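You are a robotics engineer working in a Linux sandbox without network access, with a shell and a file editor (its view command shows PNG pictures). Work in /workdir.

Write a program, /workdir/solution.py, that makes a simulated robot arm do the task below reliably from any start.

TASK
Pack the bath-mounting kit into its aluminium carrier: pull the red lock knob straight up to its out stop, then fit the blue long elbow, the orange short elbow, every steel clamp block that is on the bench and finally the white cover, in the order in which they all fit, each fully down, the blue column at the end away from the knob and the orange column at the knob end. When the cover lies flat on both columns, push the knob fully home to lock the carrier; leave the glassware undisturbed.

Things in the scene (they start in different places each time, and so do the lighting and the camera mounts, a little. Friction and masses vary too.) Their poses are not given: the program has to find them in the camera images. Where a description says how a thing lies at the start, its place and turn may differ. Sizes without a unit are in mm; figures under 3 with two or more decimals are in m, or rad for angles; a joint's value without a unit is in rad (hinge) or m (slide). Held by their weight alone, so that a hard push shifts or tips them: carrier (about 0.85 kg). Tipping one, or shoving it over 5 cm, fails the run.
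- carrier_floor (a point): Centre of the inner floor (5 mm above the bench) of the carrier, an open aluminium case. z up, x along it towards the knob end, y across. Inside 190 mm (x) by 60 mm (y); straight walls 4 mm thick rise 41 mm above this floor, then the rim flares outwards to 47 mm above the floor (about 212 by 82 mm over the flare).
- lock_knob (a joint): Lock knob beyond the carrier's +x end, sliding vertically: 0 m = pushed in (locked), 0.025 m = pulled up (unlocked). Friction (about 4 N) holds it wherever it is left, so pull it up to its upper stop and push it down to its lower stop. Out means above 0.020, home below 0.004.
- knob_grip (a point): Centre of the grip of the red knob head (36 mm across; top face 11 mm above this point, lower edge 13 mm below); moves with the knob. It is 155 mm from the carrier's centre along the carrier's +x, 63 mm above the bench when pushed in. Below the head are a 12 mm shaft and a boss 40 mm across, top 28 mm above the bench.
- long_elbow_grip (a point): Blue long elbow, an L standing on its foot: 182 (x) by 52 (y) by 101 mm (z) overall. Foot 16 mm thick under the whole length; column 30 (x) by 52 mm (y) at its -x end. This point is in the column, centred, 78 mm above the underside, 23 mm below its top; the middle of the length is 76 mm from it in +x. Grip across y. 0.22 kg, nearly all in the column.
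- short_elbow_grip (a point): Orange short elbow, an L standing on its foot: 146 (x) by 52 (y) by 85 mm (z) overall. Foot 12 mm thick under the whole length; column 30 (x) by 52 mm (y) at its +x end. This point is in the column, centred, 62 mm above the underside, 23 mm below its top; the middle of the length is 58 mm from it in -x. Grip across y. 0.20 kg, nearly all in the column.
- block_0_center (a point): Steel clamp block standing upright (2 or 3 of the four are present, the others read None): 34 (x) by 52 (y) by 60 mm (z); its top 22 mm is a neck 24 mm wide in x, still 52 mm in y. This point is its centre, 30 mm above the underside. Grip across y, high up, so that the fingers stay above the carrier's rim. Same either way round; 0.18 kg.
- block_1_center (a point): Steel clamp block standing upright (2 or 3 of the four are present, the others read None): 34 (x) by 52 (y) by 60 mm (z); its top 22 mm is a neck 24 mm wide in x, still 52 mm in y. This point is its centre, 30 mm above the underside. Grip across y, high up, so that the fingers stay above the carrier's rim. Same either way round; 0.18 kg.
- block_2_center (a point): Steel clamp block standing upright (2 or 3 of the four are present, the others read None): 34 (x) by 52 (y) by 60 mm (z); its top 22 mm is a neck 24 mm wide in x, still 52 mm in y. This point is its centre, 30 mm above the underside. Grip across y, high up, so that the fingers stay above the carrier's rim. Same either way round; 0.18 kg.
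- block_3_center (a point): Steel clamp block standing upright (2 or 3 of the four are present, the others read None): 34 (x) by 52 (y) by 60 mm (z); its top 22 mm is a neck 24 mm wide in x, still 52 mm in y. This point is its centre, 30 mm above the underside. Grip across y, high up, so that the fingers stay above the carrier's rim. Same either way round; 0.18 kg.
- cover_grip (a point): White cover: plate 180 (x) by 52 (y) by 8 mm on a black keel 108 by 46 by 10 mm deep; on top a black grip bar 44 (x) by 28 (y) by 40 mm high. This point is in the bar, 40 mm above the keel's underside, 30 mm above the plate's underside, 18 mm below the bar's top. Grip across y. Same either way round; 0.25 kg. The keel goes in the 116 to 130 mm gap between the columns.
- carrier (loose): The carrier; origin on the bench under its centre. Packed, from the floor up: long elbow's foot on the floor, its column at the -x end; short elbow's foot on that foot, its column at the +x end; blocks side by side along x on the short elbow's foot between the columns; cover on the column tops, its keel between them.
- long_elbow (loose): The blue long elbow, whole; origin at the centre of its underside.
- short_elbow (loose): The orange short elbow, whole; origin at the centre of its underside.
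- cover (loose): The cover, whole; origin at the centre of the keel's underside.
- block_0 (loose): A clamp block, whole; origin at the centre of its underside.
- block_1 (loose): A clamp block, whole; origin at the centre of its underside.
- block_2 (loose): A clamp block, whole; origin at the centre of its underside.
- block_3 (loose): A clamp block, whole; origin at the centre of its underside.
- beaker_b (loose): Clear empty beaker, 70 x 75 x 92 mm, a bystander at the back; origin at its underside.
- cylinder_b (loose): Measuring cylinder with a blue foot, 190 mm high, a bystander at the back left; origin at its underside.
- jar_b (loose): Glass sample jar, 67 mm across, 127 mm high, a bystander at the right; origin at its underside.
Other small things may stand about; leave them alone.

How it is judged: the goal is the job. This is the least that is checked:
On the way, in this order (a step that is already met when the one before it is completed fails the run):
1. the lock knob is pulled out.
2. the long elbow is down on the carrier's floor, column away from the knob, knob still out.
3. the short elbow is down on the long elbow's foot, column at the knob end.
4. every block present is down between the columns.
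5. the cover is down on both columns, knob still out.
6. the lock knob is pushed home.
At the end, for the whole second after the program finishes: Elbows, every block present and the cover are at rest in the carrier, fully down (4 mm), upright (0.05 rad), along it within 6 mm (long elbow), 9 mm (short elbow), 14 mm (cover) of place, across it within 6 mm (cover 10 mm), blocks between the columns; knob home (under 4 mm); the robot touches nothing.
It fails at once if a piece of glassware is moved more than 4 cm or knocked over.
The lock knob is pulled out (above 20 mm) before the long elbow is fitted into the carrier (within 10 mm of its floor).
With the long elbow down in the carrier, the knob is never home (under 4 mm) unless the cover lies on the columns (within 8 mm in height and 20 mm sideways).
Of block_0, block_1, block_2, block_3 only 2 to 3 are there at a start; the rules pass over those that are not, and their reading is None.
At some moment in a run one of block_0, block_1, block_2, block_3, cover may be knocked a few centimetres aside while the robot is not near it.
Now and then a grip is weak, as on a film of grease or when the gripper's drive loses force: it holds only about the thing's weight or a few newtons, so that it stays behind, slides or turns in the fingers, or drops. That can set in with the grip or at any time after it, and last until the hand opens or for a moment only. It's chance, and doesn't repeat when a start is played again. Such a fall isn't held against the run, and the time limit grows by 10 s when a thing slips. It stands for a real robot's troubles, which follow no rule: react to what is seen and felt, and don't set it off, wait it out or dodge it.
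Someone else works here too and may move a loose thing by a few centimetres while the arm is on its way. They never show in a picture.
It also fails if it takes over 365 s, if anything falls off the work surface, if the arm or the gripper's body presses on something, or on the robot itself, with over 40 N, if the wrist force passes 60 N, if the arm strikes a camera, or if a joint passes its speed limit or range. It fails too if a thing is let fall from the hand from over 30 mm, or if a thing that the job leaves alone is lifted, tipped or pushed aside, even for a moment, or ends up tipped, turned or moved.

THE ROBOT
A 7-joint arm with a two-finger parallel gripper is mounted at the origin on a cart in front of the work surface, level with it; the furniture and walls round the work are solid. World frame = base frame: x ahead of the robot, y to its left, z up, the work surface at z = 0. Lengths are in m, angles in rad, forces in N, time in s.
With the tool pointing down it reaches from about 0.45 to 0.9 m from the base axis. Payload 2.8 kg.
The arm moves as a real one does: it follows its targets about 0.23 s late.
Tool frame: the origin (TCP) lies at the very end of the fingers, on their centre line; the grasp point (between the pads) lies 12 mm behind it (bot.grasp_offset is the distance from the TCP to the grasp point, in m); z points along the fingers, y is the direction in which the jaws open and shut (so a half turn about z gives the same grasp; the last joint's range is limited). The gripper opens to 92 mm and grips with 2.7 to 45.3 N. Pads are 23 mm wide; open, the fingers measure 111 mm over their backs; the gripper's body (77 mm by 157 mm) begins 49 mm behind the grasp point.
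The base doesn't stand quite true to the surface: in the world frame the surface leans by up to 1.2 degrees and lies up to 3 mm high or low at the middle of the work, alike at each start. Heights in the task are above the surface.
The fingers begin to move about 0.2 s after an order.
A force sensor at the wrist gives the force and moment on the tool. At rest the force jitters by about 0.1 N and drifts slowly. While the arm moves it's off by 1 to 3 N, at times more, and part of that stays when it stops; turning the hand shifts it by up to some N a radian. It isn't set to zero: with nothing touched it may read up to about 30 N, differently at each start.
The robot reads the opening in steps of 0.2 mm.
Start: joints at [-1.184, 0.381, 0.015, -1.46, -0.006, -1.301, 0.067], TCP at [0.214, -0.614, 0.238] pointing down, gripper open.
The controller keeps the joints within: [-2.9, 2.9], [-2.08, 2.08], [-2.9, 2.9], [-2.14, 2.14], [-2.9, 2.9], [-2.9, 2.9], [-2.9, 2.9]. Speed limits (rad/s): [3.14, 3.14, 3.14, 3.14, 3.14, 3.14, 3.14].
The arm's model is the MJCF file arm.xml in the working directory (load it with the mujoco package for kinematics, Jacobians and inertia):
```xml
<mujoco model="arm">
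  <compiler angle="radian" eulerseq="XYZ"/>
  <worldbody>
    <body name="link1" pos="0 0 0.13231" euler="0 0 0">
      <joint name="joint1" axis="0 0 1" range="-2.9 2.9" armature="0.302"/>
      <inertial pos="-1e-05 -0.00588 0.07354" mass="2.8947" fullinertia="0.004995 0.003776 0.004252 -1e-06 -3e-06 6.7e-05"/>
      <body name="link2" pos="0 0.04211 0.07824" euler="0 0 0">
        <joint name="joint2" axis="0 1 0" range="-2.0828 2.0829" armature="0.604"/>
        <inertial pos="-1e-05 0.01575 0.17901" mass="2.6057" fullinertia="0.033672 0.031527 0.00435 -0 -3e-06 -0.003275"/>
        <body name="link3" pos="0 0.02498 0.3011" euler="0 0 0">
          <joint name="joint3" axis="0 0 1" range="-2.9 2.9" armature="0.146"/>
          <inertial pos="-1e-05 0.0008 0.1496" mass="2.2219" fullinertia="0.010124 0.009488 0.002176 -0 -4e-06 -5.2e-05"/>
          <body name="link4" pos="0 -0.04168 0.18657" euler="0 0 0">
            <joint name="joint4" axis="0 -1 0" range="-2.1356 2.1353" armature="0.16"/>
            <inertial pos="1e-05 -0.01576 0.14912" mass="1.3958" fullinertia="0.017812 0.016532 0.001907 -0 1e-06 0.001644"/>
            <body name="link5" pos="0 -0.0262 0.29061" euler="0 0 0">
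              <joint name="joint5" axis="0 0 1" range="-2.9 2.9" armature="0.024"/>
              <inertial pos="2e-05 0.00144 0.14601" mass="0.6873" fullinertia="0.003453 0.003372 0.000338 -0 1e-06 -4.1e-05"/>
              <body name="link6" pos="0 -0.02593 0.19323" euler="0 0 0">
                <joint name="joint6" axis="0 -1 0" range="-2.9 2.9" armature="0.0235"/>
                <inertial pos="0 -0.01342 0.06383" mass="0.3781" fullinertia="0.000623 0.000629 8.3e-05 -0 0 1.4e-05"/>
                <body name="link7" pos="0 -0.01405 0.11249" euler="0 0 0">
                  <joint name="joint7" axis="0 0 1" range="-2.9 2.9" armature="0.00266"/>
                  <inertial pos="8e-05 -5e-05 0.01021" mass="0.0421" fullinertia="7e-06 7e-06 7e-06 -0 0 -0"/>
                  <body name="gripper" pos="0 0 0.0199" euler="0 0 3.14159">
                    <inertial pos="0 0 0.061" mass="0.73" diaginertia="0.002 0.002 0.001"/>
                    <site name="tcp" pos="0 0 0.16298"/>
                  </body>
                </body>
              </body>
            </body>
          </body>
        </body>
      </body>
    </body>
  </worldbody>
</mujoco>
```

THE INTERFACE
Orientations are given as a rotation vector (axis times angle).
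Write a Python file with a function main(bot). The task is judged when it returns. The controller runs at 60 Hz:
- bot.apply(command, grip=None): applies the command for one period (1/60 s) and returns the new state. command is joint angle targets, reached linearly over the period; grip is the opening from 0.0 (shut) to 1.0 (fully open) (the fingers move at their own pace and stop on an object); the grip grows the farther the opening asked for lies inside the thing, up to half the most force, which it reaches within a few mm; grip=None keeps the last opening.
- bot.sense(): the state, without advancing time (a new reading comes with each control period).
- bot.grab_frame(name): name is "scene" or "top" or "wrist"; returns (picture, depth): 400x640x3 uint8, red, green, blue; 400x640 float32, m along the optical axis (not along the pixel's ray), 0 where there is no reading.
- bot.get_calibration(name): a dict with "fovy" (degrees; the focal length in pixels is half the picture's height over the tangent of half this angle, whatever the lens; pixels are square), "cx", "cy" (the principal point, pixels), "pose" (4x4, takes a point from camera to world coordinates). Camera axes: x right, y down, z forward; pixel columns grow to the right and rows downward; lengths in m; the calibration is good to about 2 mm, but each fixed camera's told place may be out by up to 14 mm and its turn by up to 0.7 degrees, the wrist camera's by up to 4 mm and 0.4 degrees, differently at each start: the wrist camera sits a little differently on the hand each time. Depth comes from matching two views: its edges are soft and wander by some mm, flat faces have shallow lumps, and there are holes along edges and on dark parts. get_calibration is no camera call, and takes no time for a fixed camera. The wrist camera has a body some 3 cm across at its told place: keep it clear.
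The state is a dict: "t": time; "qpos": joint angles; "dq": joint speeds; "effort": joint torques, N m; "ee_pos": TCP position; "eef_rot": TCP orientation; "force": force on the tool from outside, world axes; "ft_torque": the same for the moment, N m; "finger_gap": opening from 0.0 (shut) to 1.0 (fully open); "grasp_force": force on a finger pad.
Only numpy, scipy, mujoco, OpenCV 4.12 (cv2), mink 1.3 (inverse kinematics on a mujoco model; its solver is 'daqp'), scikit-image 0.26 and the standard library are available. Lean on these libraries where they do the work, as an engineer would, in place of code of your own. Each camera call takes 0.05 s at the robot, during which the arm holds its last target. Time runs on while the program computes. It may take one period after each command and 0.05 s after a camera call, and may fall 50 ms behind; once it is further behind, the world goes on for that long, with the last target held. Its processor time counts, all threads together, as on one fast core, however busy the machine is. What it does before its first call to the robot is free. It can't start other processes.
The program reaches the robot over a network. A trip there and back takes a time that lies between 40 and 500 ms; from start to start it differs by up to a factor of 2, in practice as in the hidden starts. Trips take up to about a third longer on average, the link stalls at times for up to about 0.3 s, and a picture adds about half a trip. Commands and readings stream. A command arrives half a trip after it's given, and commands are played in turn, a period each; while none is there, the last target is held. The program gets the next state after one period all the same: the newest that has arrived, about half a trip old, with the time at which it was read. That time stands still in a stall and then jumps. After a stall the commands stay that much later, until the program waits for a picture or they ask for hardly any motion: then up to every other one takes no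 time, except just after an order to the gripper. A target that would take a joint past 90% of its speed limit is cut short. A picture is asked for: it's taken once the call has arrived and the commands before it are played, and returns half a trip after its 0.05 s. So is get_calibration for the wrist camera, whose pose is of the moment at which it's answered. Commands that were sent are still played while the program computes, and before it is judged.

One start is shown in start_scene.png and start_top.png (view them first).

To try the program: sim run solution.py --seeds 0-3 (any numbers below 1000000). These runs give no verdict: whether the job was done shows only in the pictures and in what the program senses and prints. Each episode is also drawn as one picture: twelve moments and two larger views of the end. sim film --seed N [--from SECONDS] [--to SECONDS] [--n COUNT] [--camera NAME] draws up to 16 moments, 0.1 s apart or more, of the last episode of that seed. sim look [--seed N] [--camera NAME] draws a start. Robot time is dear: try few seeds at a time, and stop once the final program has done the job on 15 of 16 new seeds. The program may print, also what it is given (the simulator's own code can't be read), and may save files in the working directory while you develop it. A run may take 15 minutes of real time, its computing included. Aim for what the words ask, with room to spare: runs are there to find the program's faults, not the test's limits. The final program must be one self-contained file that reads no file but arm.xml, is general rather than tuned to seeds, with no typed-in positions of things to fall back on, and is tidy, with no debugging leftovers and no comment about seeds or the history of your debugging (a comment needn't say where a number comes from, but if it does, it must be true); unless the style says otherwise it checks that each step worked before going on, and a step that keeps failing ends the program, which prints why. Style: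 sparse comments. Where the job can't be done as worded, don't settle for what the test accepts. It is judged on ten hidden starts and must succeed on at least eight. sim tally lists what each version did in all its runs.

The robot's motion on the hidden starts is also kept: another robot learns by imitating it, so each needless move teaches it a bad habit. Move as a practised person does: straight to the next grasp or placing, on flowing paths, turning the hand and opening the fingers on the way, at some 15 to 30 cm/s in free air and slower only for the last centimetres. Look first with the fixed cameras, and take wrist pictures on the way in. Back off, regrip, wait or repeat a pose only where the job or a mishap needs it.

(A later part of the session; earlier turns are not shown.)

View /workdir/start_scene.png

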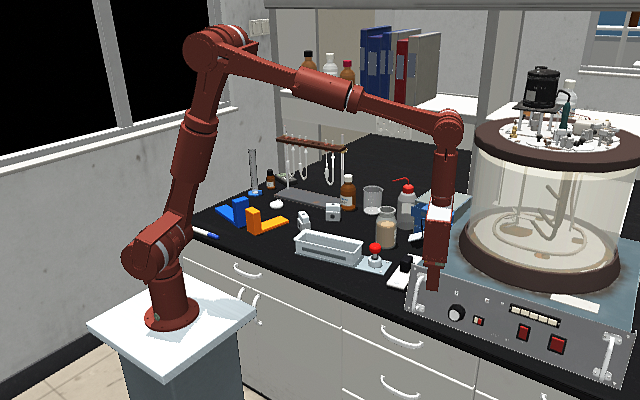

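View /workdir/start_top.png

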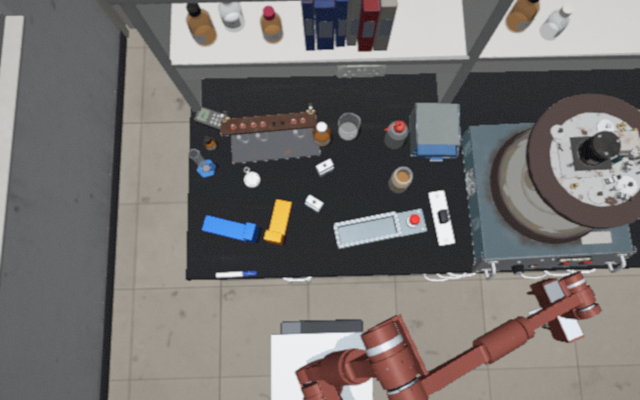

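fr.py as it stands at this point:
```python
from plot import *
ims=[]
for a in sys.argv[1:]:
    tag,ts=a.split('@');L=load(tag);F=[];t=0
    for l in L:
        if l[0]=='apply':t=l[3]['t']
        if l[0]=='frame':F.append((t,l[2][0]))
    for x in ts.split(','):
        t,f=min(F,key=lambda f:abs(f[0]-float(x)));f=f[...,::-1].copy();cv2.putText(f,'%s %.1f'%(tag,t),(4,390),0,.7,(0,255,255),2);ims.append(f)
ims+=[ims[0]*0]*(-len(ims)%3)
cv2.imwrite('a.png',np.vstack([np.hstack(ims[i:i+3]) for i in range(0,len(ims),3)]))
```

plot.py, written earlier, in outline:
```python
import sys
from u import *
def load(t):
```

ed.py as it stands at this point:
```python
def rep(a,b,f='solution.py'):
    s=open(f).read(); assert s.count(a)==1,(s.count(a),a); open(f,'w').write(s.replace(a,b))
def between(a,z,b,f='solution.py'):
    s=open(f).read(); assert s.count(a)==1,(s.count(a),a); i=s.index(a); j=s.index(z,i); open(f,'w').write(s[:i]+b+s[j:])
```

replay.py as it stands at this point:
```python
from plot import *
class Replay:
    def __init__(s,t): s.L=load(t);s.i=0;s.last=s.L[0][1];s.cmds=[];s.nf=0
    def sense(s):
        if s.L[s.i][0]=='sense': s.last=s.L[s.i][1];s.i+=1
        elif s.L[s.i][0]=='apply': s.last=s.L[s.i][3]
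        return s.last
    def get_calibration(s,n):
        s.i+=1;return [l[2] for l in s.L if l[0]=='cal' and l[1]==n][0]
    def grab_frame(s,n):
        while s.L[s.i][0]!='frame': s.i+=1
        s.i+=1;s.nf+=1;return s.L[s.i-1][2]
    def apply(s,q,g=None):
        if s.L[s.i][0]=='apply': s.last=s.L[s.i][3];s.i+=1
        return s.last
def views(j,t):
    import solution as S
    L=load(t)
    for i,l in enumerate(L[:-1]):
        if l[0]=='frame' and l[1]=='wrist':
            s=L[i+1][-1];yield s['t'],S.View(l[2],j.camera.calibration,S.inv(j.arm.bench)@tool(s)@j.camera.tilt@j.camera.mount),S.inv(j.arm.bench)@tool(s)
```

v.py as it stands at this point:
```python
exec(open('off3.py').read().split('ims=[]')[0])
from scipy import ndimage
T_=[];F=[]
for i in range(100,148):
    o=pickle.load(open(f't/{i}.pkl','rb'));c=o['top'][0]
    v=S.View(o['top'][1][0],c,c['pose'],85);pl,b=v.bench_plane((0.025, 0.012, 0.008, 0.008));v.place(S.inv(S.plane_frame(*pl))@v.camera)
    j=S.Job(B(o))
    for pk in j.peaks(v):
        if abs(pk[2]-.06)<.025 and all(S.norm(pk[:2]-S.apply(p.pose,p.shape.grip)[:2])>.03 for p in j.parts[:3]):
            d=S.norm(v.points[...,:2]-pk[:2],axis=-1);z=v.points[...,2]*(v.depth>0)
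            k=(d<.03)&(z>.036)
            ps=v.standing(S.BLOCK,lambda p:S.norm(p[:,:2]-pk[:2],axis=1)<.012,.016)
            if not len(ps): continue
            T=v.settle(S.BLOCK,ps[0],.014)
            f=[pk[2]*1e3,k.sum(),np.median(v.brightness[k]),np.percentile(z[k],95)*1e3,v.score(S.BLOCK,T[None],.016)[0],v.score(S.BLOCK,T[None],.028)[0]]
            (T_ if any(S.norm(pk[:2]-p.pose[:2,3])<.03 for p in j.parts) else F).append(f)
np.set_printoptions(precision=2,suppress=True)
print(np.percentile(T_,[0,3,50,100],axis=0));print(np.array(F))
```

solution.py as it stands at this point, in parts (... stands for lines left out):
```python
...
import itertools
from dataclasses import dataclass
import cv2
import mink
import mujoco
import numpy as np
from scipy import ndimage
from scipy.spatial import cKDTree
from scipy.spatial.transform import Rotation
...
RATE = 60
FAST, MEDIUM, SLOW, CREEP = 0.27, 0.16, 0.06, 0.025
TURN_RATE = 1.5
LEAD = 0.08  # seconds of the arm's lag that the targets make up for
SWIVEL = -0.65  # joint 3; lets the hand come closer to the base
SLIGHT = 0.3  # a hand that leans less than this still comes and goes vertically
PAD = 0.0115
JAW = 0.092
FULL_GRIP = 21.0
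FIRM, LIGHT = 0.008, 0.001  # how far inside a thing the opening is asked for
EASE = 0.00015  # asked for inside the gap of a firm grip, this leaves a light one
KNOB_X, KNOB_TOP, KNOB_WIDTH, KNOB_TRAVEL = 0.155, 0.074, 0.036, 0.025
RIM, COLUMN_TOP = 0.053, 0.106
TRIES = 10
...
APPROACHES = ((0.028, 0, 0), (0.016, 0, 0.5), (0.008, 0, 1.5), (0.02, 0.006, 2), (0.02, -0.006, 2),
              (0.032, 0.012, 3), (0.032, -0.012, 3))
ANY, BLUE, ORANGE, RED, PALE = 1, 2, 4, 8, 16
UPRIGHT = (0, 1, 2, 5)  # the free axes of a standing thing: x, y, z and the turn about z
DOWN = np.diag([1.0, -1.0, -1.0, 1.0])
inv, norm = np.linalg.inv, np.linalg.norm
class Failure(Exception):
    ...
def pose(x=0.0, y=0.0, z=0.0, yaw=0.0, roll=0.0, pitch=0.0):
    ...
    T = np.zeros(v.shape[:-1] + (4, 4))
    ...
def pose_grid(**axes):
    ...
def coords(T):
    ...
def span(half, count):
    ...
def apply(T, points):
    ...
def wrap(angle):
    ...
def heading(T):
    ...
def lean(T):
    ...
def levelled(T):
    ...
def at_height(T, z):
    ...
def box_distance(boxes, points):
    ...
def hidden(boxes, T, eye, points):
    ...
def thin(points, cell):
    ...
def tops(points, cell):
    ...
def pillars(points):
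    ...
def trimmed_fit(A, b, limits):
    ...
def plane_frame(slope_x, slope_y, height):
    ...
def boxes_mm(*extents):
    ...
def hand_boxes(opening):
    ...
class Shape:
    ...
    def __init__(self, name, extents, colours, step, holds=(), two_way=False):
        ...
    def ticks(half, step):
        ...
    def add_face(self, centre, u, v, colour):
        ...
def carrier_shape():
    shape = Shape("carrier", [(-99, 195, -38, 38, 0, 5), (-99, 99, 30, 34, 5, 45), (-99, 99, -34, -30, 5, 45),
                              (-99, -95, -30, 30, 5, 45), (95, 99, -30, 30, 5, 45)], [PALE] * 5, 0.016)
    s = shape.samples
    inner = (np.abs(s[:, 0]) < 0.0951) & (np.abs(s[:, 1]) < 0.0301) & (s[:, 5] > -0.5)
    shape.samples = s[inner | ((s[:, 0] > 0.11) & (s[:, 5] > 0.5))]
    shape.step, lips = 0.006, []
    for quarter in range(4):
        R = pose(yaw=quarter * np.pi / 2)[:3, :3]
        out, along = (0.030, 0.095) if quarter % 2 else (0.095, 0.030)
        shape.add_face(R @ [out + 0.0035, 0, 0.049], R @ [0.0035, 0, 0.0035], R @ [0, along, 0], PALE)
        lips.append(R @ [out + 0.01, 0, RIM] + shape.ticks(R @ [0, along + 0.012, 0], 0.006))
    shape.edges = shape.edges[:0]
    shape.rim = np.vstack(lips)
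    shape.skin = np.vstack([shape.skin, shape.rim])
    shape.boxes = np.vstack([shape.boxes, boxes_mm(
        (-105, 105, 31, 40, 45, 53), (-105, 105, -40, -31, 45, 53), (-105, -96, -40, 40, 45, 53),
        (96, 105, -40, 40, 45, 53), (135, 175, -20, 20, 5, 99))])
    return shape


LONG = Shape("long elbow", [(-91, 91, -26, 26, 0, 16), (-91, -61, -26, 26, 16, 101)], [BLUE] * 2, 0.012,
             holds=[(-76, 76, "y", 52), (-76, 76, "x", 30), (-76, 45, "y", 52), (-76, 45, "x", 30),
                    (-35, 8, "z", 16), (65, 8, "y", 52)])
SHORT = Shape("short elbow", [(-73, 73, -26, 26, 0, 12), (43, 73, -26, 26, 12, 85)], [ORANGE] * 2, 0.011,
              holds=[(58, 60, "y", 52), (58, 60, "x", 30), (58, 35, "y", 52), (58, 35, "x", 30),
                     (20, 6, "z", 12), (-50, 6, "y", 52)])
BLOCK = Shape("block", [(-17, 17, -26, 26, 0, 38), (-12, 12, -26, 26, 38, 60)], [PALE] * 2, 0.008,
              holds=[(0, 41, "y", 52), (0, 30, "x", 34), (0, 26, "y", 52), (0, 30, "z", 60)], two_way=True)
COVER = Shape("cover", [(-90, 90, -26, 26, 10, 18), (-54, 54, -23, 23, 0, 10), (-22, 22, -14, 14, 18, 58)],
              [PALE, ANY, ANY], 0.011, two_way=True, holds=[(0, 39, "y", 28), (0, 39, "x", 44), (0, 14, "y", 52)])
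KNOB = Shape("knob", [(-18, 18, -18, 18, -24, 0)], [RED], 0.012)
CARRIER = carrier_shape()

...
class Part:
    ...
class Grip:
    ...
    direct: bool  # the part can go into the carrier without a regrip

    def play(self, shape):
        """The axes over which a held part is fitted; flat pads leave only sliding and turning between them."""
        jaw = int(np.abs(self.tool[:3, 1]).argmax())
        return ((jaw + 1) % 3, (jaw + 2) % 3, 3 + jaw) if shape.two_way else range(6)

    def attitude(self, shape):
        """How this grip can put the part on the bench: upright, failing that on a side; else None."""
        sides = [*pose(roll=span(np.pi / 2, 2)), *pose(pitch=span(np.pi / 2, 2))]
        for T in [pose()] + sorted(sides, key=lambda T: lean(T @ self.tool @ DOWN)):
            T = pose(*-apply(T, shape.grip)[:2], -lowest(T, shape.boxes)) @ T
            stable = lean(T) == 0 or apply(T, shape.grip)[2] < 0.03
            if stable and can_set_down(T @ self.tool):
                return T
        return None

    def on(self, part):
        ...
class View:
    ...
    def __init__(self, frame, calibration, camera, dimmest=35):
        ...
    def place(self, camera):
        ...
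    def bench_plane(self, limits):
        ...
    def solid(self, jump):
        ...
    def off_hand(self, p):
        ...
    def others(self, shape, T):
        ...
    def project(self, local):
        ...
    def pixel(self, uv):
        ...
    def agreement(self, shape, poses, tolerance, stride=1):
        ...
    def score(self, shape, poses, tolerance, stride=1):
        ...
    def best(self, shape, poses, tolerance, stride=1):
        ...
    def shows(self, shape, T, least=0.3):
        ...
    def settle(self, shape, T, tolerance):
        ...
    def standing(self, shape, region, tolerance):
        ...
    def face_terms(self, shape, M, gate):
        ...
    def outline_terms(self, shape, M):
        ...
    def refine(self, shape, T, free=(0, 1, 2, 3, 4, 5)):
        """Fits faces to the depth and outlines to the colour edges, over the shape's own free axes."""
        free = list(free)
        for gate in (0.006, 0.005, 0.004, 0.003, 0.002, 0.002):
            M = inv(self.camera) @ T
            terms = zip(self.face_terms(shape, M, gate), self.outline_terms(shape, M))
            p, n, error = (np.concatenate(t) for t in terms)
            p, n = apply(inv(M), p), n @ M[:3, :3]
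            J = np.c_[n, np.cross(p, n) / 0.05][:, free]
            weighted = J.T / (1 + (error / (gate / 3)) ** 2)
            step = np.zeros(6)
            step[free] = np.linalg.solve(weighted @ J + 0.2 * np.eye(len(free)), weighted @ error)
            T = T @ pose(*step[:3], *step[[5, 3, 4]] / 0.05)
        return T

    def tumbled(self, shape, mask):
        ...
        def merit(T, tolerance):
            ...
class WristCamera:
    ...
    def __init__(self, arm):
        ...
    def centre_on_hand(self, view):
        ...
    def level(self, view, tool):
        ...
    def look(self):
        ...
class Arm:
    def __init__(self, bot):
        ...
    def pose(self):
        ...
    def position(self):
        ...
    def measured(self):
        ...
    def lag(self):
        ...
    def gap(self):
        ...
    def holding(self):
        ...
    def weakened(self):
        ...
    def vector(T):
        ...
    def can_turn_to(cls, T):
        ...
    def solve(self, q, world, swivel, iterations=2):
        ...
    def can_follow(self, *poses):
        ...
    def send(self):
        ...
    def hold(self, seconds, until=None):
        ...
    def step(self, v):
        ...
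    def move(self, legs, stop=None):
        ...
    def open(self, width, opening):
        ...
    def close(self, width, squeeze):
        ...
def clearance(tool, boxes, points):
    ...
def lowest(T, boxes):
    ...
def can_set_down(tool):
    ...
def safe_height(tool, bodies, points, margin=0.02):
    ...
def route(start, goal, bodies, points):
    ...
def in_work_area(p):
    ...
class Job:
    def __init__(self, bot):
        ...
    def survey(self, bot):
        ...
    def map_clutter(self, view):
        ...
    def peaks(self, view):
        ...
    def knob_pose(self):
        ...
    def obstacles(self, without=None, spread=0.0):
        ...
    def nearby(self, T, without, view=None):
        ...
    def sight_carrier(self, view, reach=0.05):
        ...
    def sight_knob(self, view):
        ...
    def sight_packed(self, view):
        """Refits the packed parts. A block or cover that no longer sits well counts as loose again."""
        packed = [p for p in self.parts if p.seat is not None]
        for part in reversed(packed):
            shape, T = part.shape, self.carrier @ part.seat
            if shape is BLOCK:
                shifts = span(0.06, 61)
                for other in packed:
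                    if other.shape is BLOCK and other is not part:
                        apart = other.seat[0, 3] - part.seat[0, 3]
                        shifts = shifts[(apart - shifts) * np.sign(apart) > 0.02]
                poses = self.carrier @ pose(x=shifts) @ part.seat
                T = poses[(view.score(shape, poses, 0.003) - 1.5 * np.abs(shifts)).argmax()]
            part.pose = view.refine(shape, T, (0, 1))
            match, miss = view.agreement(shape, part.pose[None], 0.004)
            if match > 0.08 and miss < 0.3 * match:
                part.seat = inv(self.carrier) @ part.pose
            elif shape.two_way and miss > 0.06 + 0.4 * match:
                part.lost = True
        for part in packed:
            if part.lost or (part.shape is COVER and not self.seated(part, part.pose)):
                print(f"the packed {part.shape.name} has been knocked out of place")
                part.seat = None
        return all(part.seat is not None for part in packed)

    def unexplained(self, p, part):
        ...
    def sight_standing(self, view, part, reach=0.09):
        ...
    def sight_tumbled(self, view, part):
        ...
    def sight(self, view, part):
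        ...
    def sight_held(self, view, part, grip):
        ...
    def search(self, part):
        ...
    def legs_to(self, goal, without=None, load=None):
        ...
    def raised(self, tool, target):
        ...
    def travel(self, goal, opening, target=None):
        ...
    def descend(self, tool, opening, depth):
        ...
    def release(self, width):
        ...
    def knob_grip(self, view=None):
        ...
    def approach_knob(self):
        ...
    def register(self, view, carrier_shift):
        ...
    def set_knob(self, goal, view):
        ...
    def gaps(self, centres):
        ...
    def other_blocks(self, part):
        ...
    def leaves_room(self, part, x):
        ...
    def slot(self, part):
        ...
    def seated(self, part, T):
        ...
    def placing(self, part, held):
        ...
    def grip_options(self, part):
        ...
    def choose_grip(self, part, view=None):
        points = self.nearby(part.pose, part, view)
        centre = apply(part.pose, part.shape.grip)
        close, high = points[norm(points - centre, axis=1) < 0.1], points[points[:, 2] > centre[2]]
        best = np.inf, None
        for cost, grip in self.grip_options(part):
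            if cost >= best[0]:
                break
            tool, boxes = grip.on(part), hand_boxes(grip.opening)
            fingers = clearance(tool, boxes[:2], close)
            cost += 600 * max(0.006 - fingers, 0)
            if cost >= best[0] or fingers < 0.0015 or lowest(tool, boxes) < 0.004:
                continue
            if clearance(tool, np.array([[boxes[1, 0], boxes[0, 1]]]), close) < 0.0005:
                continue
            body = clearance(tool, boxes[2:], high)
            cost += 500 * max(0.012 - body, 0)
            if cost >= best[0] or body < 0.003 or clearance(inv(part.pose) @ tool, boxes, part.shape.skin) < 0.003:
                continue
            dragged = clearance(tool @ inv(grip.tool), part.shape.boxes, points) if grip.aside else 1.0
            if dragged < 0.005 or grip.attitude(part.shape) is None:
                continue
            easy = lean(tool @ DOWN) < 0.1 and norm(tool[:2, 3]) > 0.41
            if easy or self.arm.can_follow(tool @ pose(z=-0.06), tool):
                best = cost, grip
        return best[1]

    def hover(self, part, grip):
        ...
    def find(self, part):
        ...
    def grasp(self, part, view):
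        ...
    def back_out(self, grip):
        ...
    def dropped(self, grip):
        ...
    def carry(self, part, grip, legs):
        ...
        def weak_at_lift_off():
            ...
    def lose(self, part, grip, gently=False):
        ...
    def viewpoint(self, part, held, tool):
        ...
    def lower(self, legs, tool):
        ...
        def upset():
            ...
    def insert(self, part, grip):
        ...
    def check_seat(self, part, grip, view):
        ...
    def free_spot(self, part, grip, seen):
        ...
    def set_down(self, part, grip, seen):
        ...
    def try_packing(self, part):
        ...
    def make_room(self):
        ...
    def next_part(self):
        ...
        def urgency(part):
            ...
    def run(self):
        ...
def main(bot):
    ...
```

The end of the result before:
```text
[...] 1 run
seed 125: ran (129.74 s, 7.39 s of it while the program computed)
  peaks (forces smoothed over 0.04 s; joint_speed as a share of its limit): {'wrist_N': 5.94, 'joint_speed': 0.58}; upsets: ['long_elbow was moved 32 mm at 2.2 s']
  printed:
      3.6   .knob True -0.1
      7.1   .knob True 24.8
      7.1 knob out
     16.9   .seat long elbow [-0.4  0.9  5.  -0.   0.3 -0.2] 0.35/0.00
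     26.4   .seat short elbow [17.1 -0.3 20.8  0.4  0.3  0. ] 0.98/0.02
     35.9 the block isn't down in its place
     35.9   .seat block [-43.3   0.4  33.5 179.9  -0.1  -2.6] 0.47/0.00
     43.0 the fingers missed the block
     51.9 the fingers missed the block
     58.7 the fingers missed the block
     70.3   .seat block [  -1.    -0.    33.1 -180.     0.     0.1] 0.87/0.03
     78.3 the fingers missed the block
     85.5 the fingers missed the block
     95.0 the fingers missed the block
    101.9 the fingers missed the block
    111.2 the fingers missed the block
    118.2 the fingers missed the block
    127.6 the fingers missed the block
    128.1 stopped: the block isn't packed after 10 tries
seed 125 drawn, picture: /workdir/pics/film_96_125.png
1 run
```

```bash
cd /workdir; sed -n '/ 26.4 /,/ 85.5/p' d/log_125.txt; sed -n '/ 65\.[0-9] /,/89.8/p' d/log_102.txt;  python fr.py 125@29,32.5,35.5,38,40,46 102@75,82,44; python - <<'E'
from plot import *
import solution as S
for l in [l for l in load('125') if l[0]=='apply' and 41.<l[3]['t']<42.8][::10]: print('%.2f'%l[3]['t'],S.coords(tool(l[3])@S.DOWN).round(3),round(l[2]*92),round(l[3]['finger_gap']*92,1),round(l[3]['grasp_force']),l[3]['force'].round(0))
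E
```

View /workdir/a.png

```text
     26.4   .seat short elbow [17.1 -0.3 20.8  0.4  0.3  0. ] 0.98/0.02
     26.4 short elbow packed
     28.4   .sight block True [664.2 -46.5  -0.5  21.1   0.    0. ] 0.86/0.02
     30.5   .grip block [ 0.   0.  29.5 -0.   0.   0. ] 0.08 0 True
     32.8   .carrier True [578.5  49.6  -0.5 -96.7] 0.29/0.00
     32.8   .packed True [-1.6  1.5] 0.23/0.01 [15.7  0.2] 0.36/0.00
     32.8   .held [-1.4  0.   0.5  0.   0.   1.4] 0.79/0.10
     35.9 the block isn't down in its place
     35.9   .seat block [-43.3   0.4  33.5 179.9  -0.1  -2.6] 0.47/0.00
     37.1   .sight block True [584.   90.4  32.9  82.5   0.6   0.8] 0.59/0.01
     37.1 block packed
     38.8   .sight block True [676.9  68.9  -0.2  14.    0.    0. ] 0.85/0.04
     43.0 the fingers missed the block
     47.9   .sight block True [671.6  68.6  -0.5  14.7   0.    0. ] 0.83/0.05
     51.9 the fingers missed the block
     54.4   .sight block True [671.7  68.6   0.2  14.6   0.    0. ] 0.77/0.12
     58.7 the fingers missed the block
     62.2   .sight block True [ 675.4 -201.4   -0.1  104.9    0.     0. ] 0.87/0.02
     64.4   .grip block [  0.    0.   29.5 180.    0.    0. ] 0.08 0 True
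     66.9   .carrier True [578.4  51.3  -0.2 -96.5] 0.39/0.00
     66.9   .packed True [-1.1 -0.7] 0.05/0.00 [15.3 -0.2] 0.73/0.01 [-39.4   1.2] 0.64/0.12
     66.9   .held [-0.1 -0.   0.4  0.   0.  -0.7] 0.91/0.00
     70.3   .seat block [  -1.    -0.    33.1 -180.     0.     0.1] 0.87/0.03
     70.3 block packed
     74.0   .sight block True [672.3  67.3  -0.6  14.3   0.    0. ] 0.79/0.07
     78.3 the fingers missed the block
     81.0   .sight block True [672.4  67.6  -0.   14.2   0.    0. ] 0.84/0.08
     85.5 the fingers missed the block
     65.4   .carrier True [ 533.8 -101.3    0.1  -94.4] 0.33/0.00
     65.4   .packed True [-0.6  0.3] 0.25/0.00 [15.8  1.2] 0.17/0.01 [-26.9   1. ] 0.77/0.09
     65.4   .held [0.4 0.  0.4 0.  0.  0.7] 0.88/0.03
     68.5   .seat block [ 24.3   0.1  33.3 180.    0.    0.1] 0.87/0.03
     68.5 block packed
     70.9   .sight cover True [435.7 122.8  -0.5  11.1   0.    0. ] 0.87/0.04
     72.8   .grip cover [ 0.   0.  27.5 -0.   0.   0. ] 0.056 0 True
     75.0   .carrier True [ 534.4 -101.5    0.8  -94.1] 0.18/0.00
     75.0 the packed block has been knocked out of place
     75.0   .packed False [-0.3 -3.1] 0.10/0.05 [17.2  1.1] 0.12/0.01 [23.6 -5.7] 0.37/0.15
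     75.0   .held [-0.  -0.   0.1 -0.   0.  -0.3] 0.55/0.01
     75.0 setting the cover down for a fresh grip
     77.3   .held [-0.   0.  -0.  -0.   0.  -0.1] 0.55/0.01
     81.5   .carrier True [ 534.  -100.9   -0.2  -94.3] 0.33/0.00
     81.5   .sight block True [536.6 -74.   32.5  85.5   0.    0. ] 0.80/0.07
     81.5 block packed
     83.6   .sight cover True [530.4 149.1  -0.1  89.9   0.    0. ] 0.82/0.07
     85.6   .grip cover [ 0.   0.  27.5 -0.   0.   0. ] 0.056 0 True
     87.8   .carrier True [ 534.1 -101.4    0.5  -94.1] 0.17/0.00
     87.8   .packed True [-0.3 -3.2] 0.10/0.05 [17.1  1. ] 0.12/0.01 [23.7 -4.3] 0.33/0.18 [-26.2  -1.2] 0.36/0.11
     87.8   .held [ 1.1 -0.  -0.4 -0.   0.  -0.2] 0.56/0.03
     89.8   .seat cover [  -1.5    0.3   95.4 -179.8   -0.    -0.2] 0.58/0.03
41.02 [ 0.67   0.067  0.097  1.814 -0.007  0.003] 54 53.9 0 [-17.  10.   1.]
41.18 [ 0.671  0.067  0.077  1.815 -0.008  0.003] 54 53.9 0 [-16.   9.   0.]
41.36 [ 0.671  0.067  0.059  1.815 -0.007  0.003] 54 53.9 0 [-17.   9.   0.]
41.52 [ 0.671  0.068  0.047  1.815 -0.007  0.003] 26 53.9 0 [-15.   9.   1.]
41.67 [ 0.671  0.068  0.043  1.815 -0.008  0.003] 26 53.9 0 [-16.   9.   0.]
41.86 [ 0.671  0.068  0.042  1.816 -0.008  0.003] 26 45.3 0 [-16.   9.   0.]
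42.01 [ 0.672  0.068  0.042  1.814 -0.013  0.005] 26 27.1 0 [-16.   9.   1.]
42.17 [ 0.672  0.068  0.042  1.815 -0.011  0.004] 26 26.0 0 [-16.  10.   1.]
42.36 [ 0.671  0.068  0.042  1.815 -0.009  0.003] 26 26.0 0 [-15.   9.   1.]
42.52 [ 0.671  0.068  0.041  1.815 -0.009  0.003] 26 26.0 0 [-16.   9.   1.]
42.68 [ 0.671  0.068  0.041  1.815 -0.008  0.003] 26 26.0 0 [-16.   9.   1.]
```

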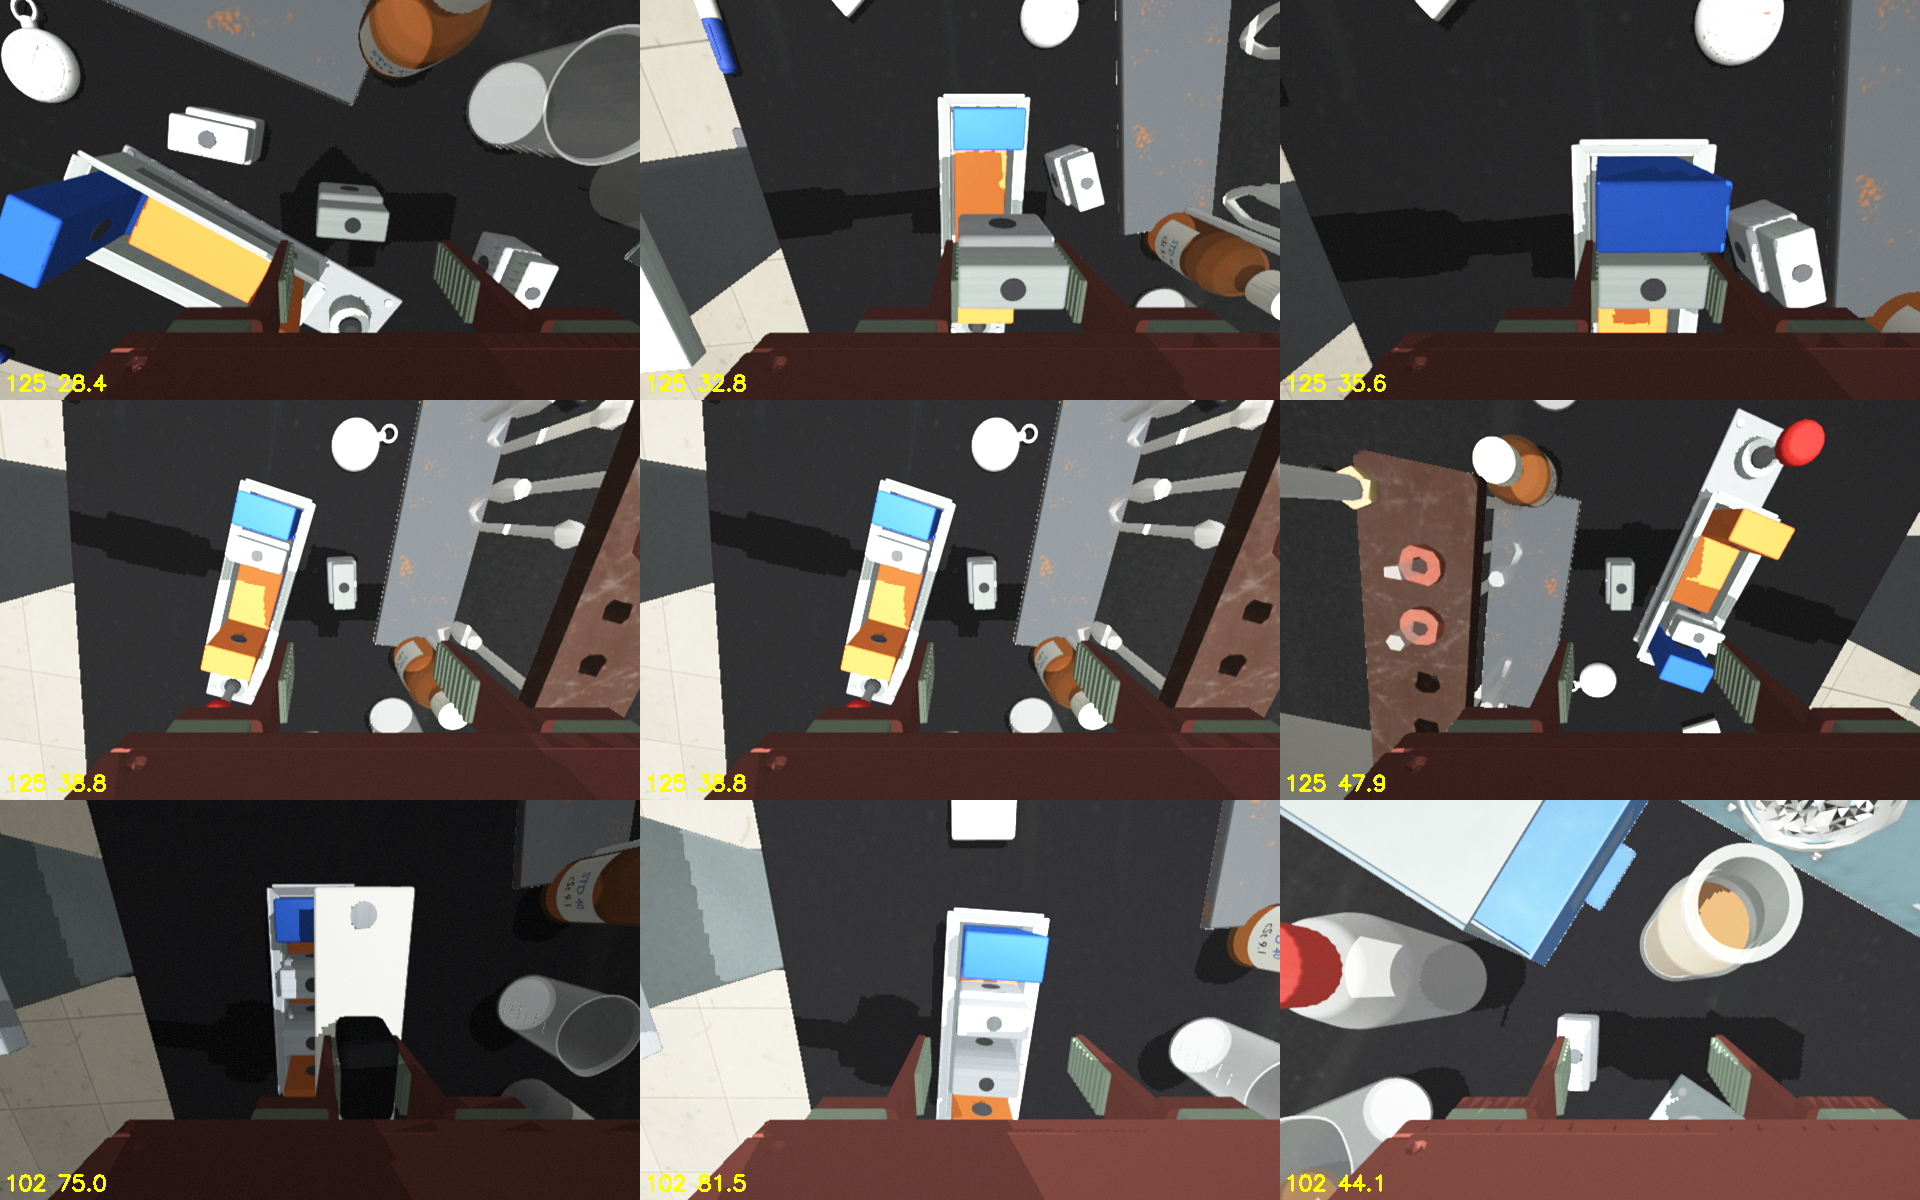

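```bash
cd /workdir; python - <<'E'
from ed import *
rep('(0, 30, "x", 34), (0, 26, "y", 52), (0, 30, "z", 60)], two_way=True)','(0, 30, "x", 34), (0, 52, "x", 24), (0, 26, "y", 52), (0, 30, "z", 60)],\n              two_way=True)')
rep('''    def attitude(self, shape):''','''    def bears(self, shape):
        """Whether enough of the pads meets the part, and where it has this grip's width."""
        x, y, z = apply(inv(self.tool), shape.skin).T
        between = (np.abs(x) < PAD) & (z > -0.042)
        widths = [2 * np.abs(y[between & (z < tip)]).max(initial=0) for tip in (-0.006, 0.001)]
        return np.allclose(widths, self.width, atol=0.001)

    def attitude(self, shape):''')
rep("if dragged < 0.005 or grip.attitude","if dragged < 0.005 or not grip.bears(part.shape) or grip.attitude")
rep("part.pose = view.refine(shape, T, (0, 1))","part.pose = view.best(shape, np.array([view.refine(shape, T, (0,)), T]), 0.003)")
rep("miss > 0.06 + 0.4 * match","miss > 0.08 + 0.5 * match")
rep('''            terms = zip(self.face_terms(shape, M, gate), self.outline_terms(shape, M))
            p, n, error = (np.concatenate(t) for t in terms)
''','''            faces, outline = self.face_terms(shape, M, gate), self.outline_terms(shape, M)
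            p, n, error = (np.concatenate(terms) for terms in zip(faces, outline))
            trust = np.where(np.arange(len(p)) < len(faces[0]), 1.0, OW)
''')
rep("weighted = J.T / (1","weighted = J.T * trust / (1")
rep("RATE = 60\n","RATE = 60\nOW=1\n")
E
cat > v.py <<'E'
from replay import *
import solution as S,re
D=[]
for sd in(20,21,22,23,25,26,27,102,125,3,7):
    txt=open(f'd/log_{sd}.txt').read().splitlines()
    j=S.Job(Replay(sd));j.approach_knob();L=load(sd);V=[]
    for i,l in enumerate(L[:-1]):
        if l[0]=='frame' and l[1]=='wrist':V.append((L[i-1][-1]['t'],l[2]))
    for l in txt:
        m=re.match(r' *([\d.]+) +\.grip ([a-z ]+) \[(.*)\]',l)
        if m:
            sh={s.name:s for s in(S.LONG,S.SHORT,S.BLOCK,S.COVER)}[m[2]];c=np.array(m[3].split(),float);G=S.pose(*c[:3]/1e3,*np.radians(c[3:]))@S.DOWN
            fs=[f for t,f in V if t>float(m[1])][:2];vs=[S.View(f,j.camera.calibration,j.camera.tilt@j.camera.mount) for f in fs];r=[]
            for S.OW in(1,.3,.1,.03):
                a,b=[S.coords(G@v.refine(sh,S.inv(G),S.Grip(G,0,0,0,1).play(sh)))*([1e3]*3+[57.3]*3) for v in vs];r.append([a,b-a])
            D.append((sh.name,np.array(r)))
np.set_printoptions(precision=2)
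for n in('long elbow','short elbow','block','cover'):
    r=np.array([d for k,d in D if k==n]);print(n,len(r))
    for k in range(4): print(' mean',r[:,k,0].mean(0),'sd',r[:,k,0].std(0),'seat maxdiff',abs(r[:,k,1]).max(0))
E
python v.py
```

```text
long elbow 10
 mean [-0.06 -0.22  0.43 -0.1   0.04 -0.11] sd [0.74 0.48 0.3  0.16 0.31 0.22] seat maxdiff [0.39 0.74 0.5  0.91 0.79 0.29]
 mean [-0.16 -0.25  0.38 -0.09 -0.02 -0.04] sd [0.72 0.49 0.27 0.15 0.26 0.17] seat maxdiff [0.58 0.51 0.63 0.67 0.51 0.39]
 mean [-0.2  -0.28  0.34 -0.09 -0.04 -0.01] sd [0.7  0.55 0.27 0.18 0.28 0.15] seat maxdiff [0.87 0.6  1.02 0.91 0.67 0.6 ]
 mean [-0.22 -0.29  0.33 -0.08 -0.05 -0.  ] sd [0.7  0.57 0.27 0.2  0.29 0.15] seat maxdiff [0.73 0.79 0.9  0.75 0.59 0.49]
short elbow 9
 mean [-0.01 -0.14  0.52 -0.11 -0.12  0.05] sd [0.62 0.34 0.43 0.11 0.18 0.27] seat maxdiff [0.16 0.95 0.34 0.94 0.9  0.12]
 mean [ 0.01 -0.16  0.47 -0.1  -0.15 -0.  ] sd [0.58 0.33 0.34 0.12 0.15 0.19] seat maxdiff [0.29 0.67 0.51 0.76 0.48 0.34]
 mean [ 0.02 -0.2   0.46 -0.08 -0.18 -0.02] sd [0.57 0.3  0.31 0.13 0.19 0.16] seat maxdiff [0.38 0.78 0.54 0.6  0.49 0.42]
 mean [ 0.03 -0.2   0.45 -0.08 -0.18 -0.02] sd [0.57 0.3  0.3  0.15 0.2  0.16] seat maxdiff [0.39 0.7  0.56 0.57 0.51 0.42]
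block 20
 mean [-0.15 -0.    0.27  0.    0.   -0.02] sd [0.78 0.   1.   0.   0.   0.84] seat maxdiff [2.47 0.   0.33 0.   0.   2.61]
 mean [-0.17 -0.    0.26  0.    0.    0.  ] sd [0.6  0.   1.01 0.   0.   0.3 ] seat maxdiff [1.41 0.   0.34 0.   0.   1.4 ]
 mean [-0.18  0.    0.26  0.    0.    0.02] sd [0.57 0.   1.02 0.   0.   0.21] seat maxdiff [1.5  0.   0.35 0.   0.   1.51]
 mean [-0.18  0.    0.26  0.    0.    0.02] sd [0.57 0.   1.02 0.   0.   0.19] seat maxdiff [1.37 0.   0.36 0.   0.   1.38]
cover 11
 mean [ 0.45 -0.   -0.19  0.    0.    0.04] sd [0.71 0.   0.69 0.   0.   0.22] seat maxdiff [0.52 0.   0.29 0.   0.   0.22]
 mean [ 0.45  0.   -0.12  0.    0.    0.02] sd [0.83 0.   0.71 0.   0.   0.2 ] seat maxdiff [0.35 0.   0.38 0.   0.   0.23]
 mean [ 0.5  -0.   -0.07  0.    0.   -0.02] sd [0.9  0.   0.73 0.   0.   0.16] seat maxdiff [0.49 0.   0.25 0.   0.   0.27]
 mean [ 0.49 -0.   -0.07  0.    0.   -0.02] sd [0.93 0.   0.74 0.   0.   0.16] seat maxdiff [0.53 0.   0.21 0.   0.   0.26]
```

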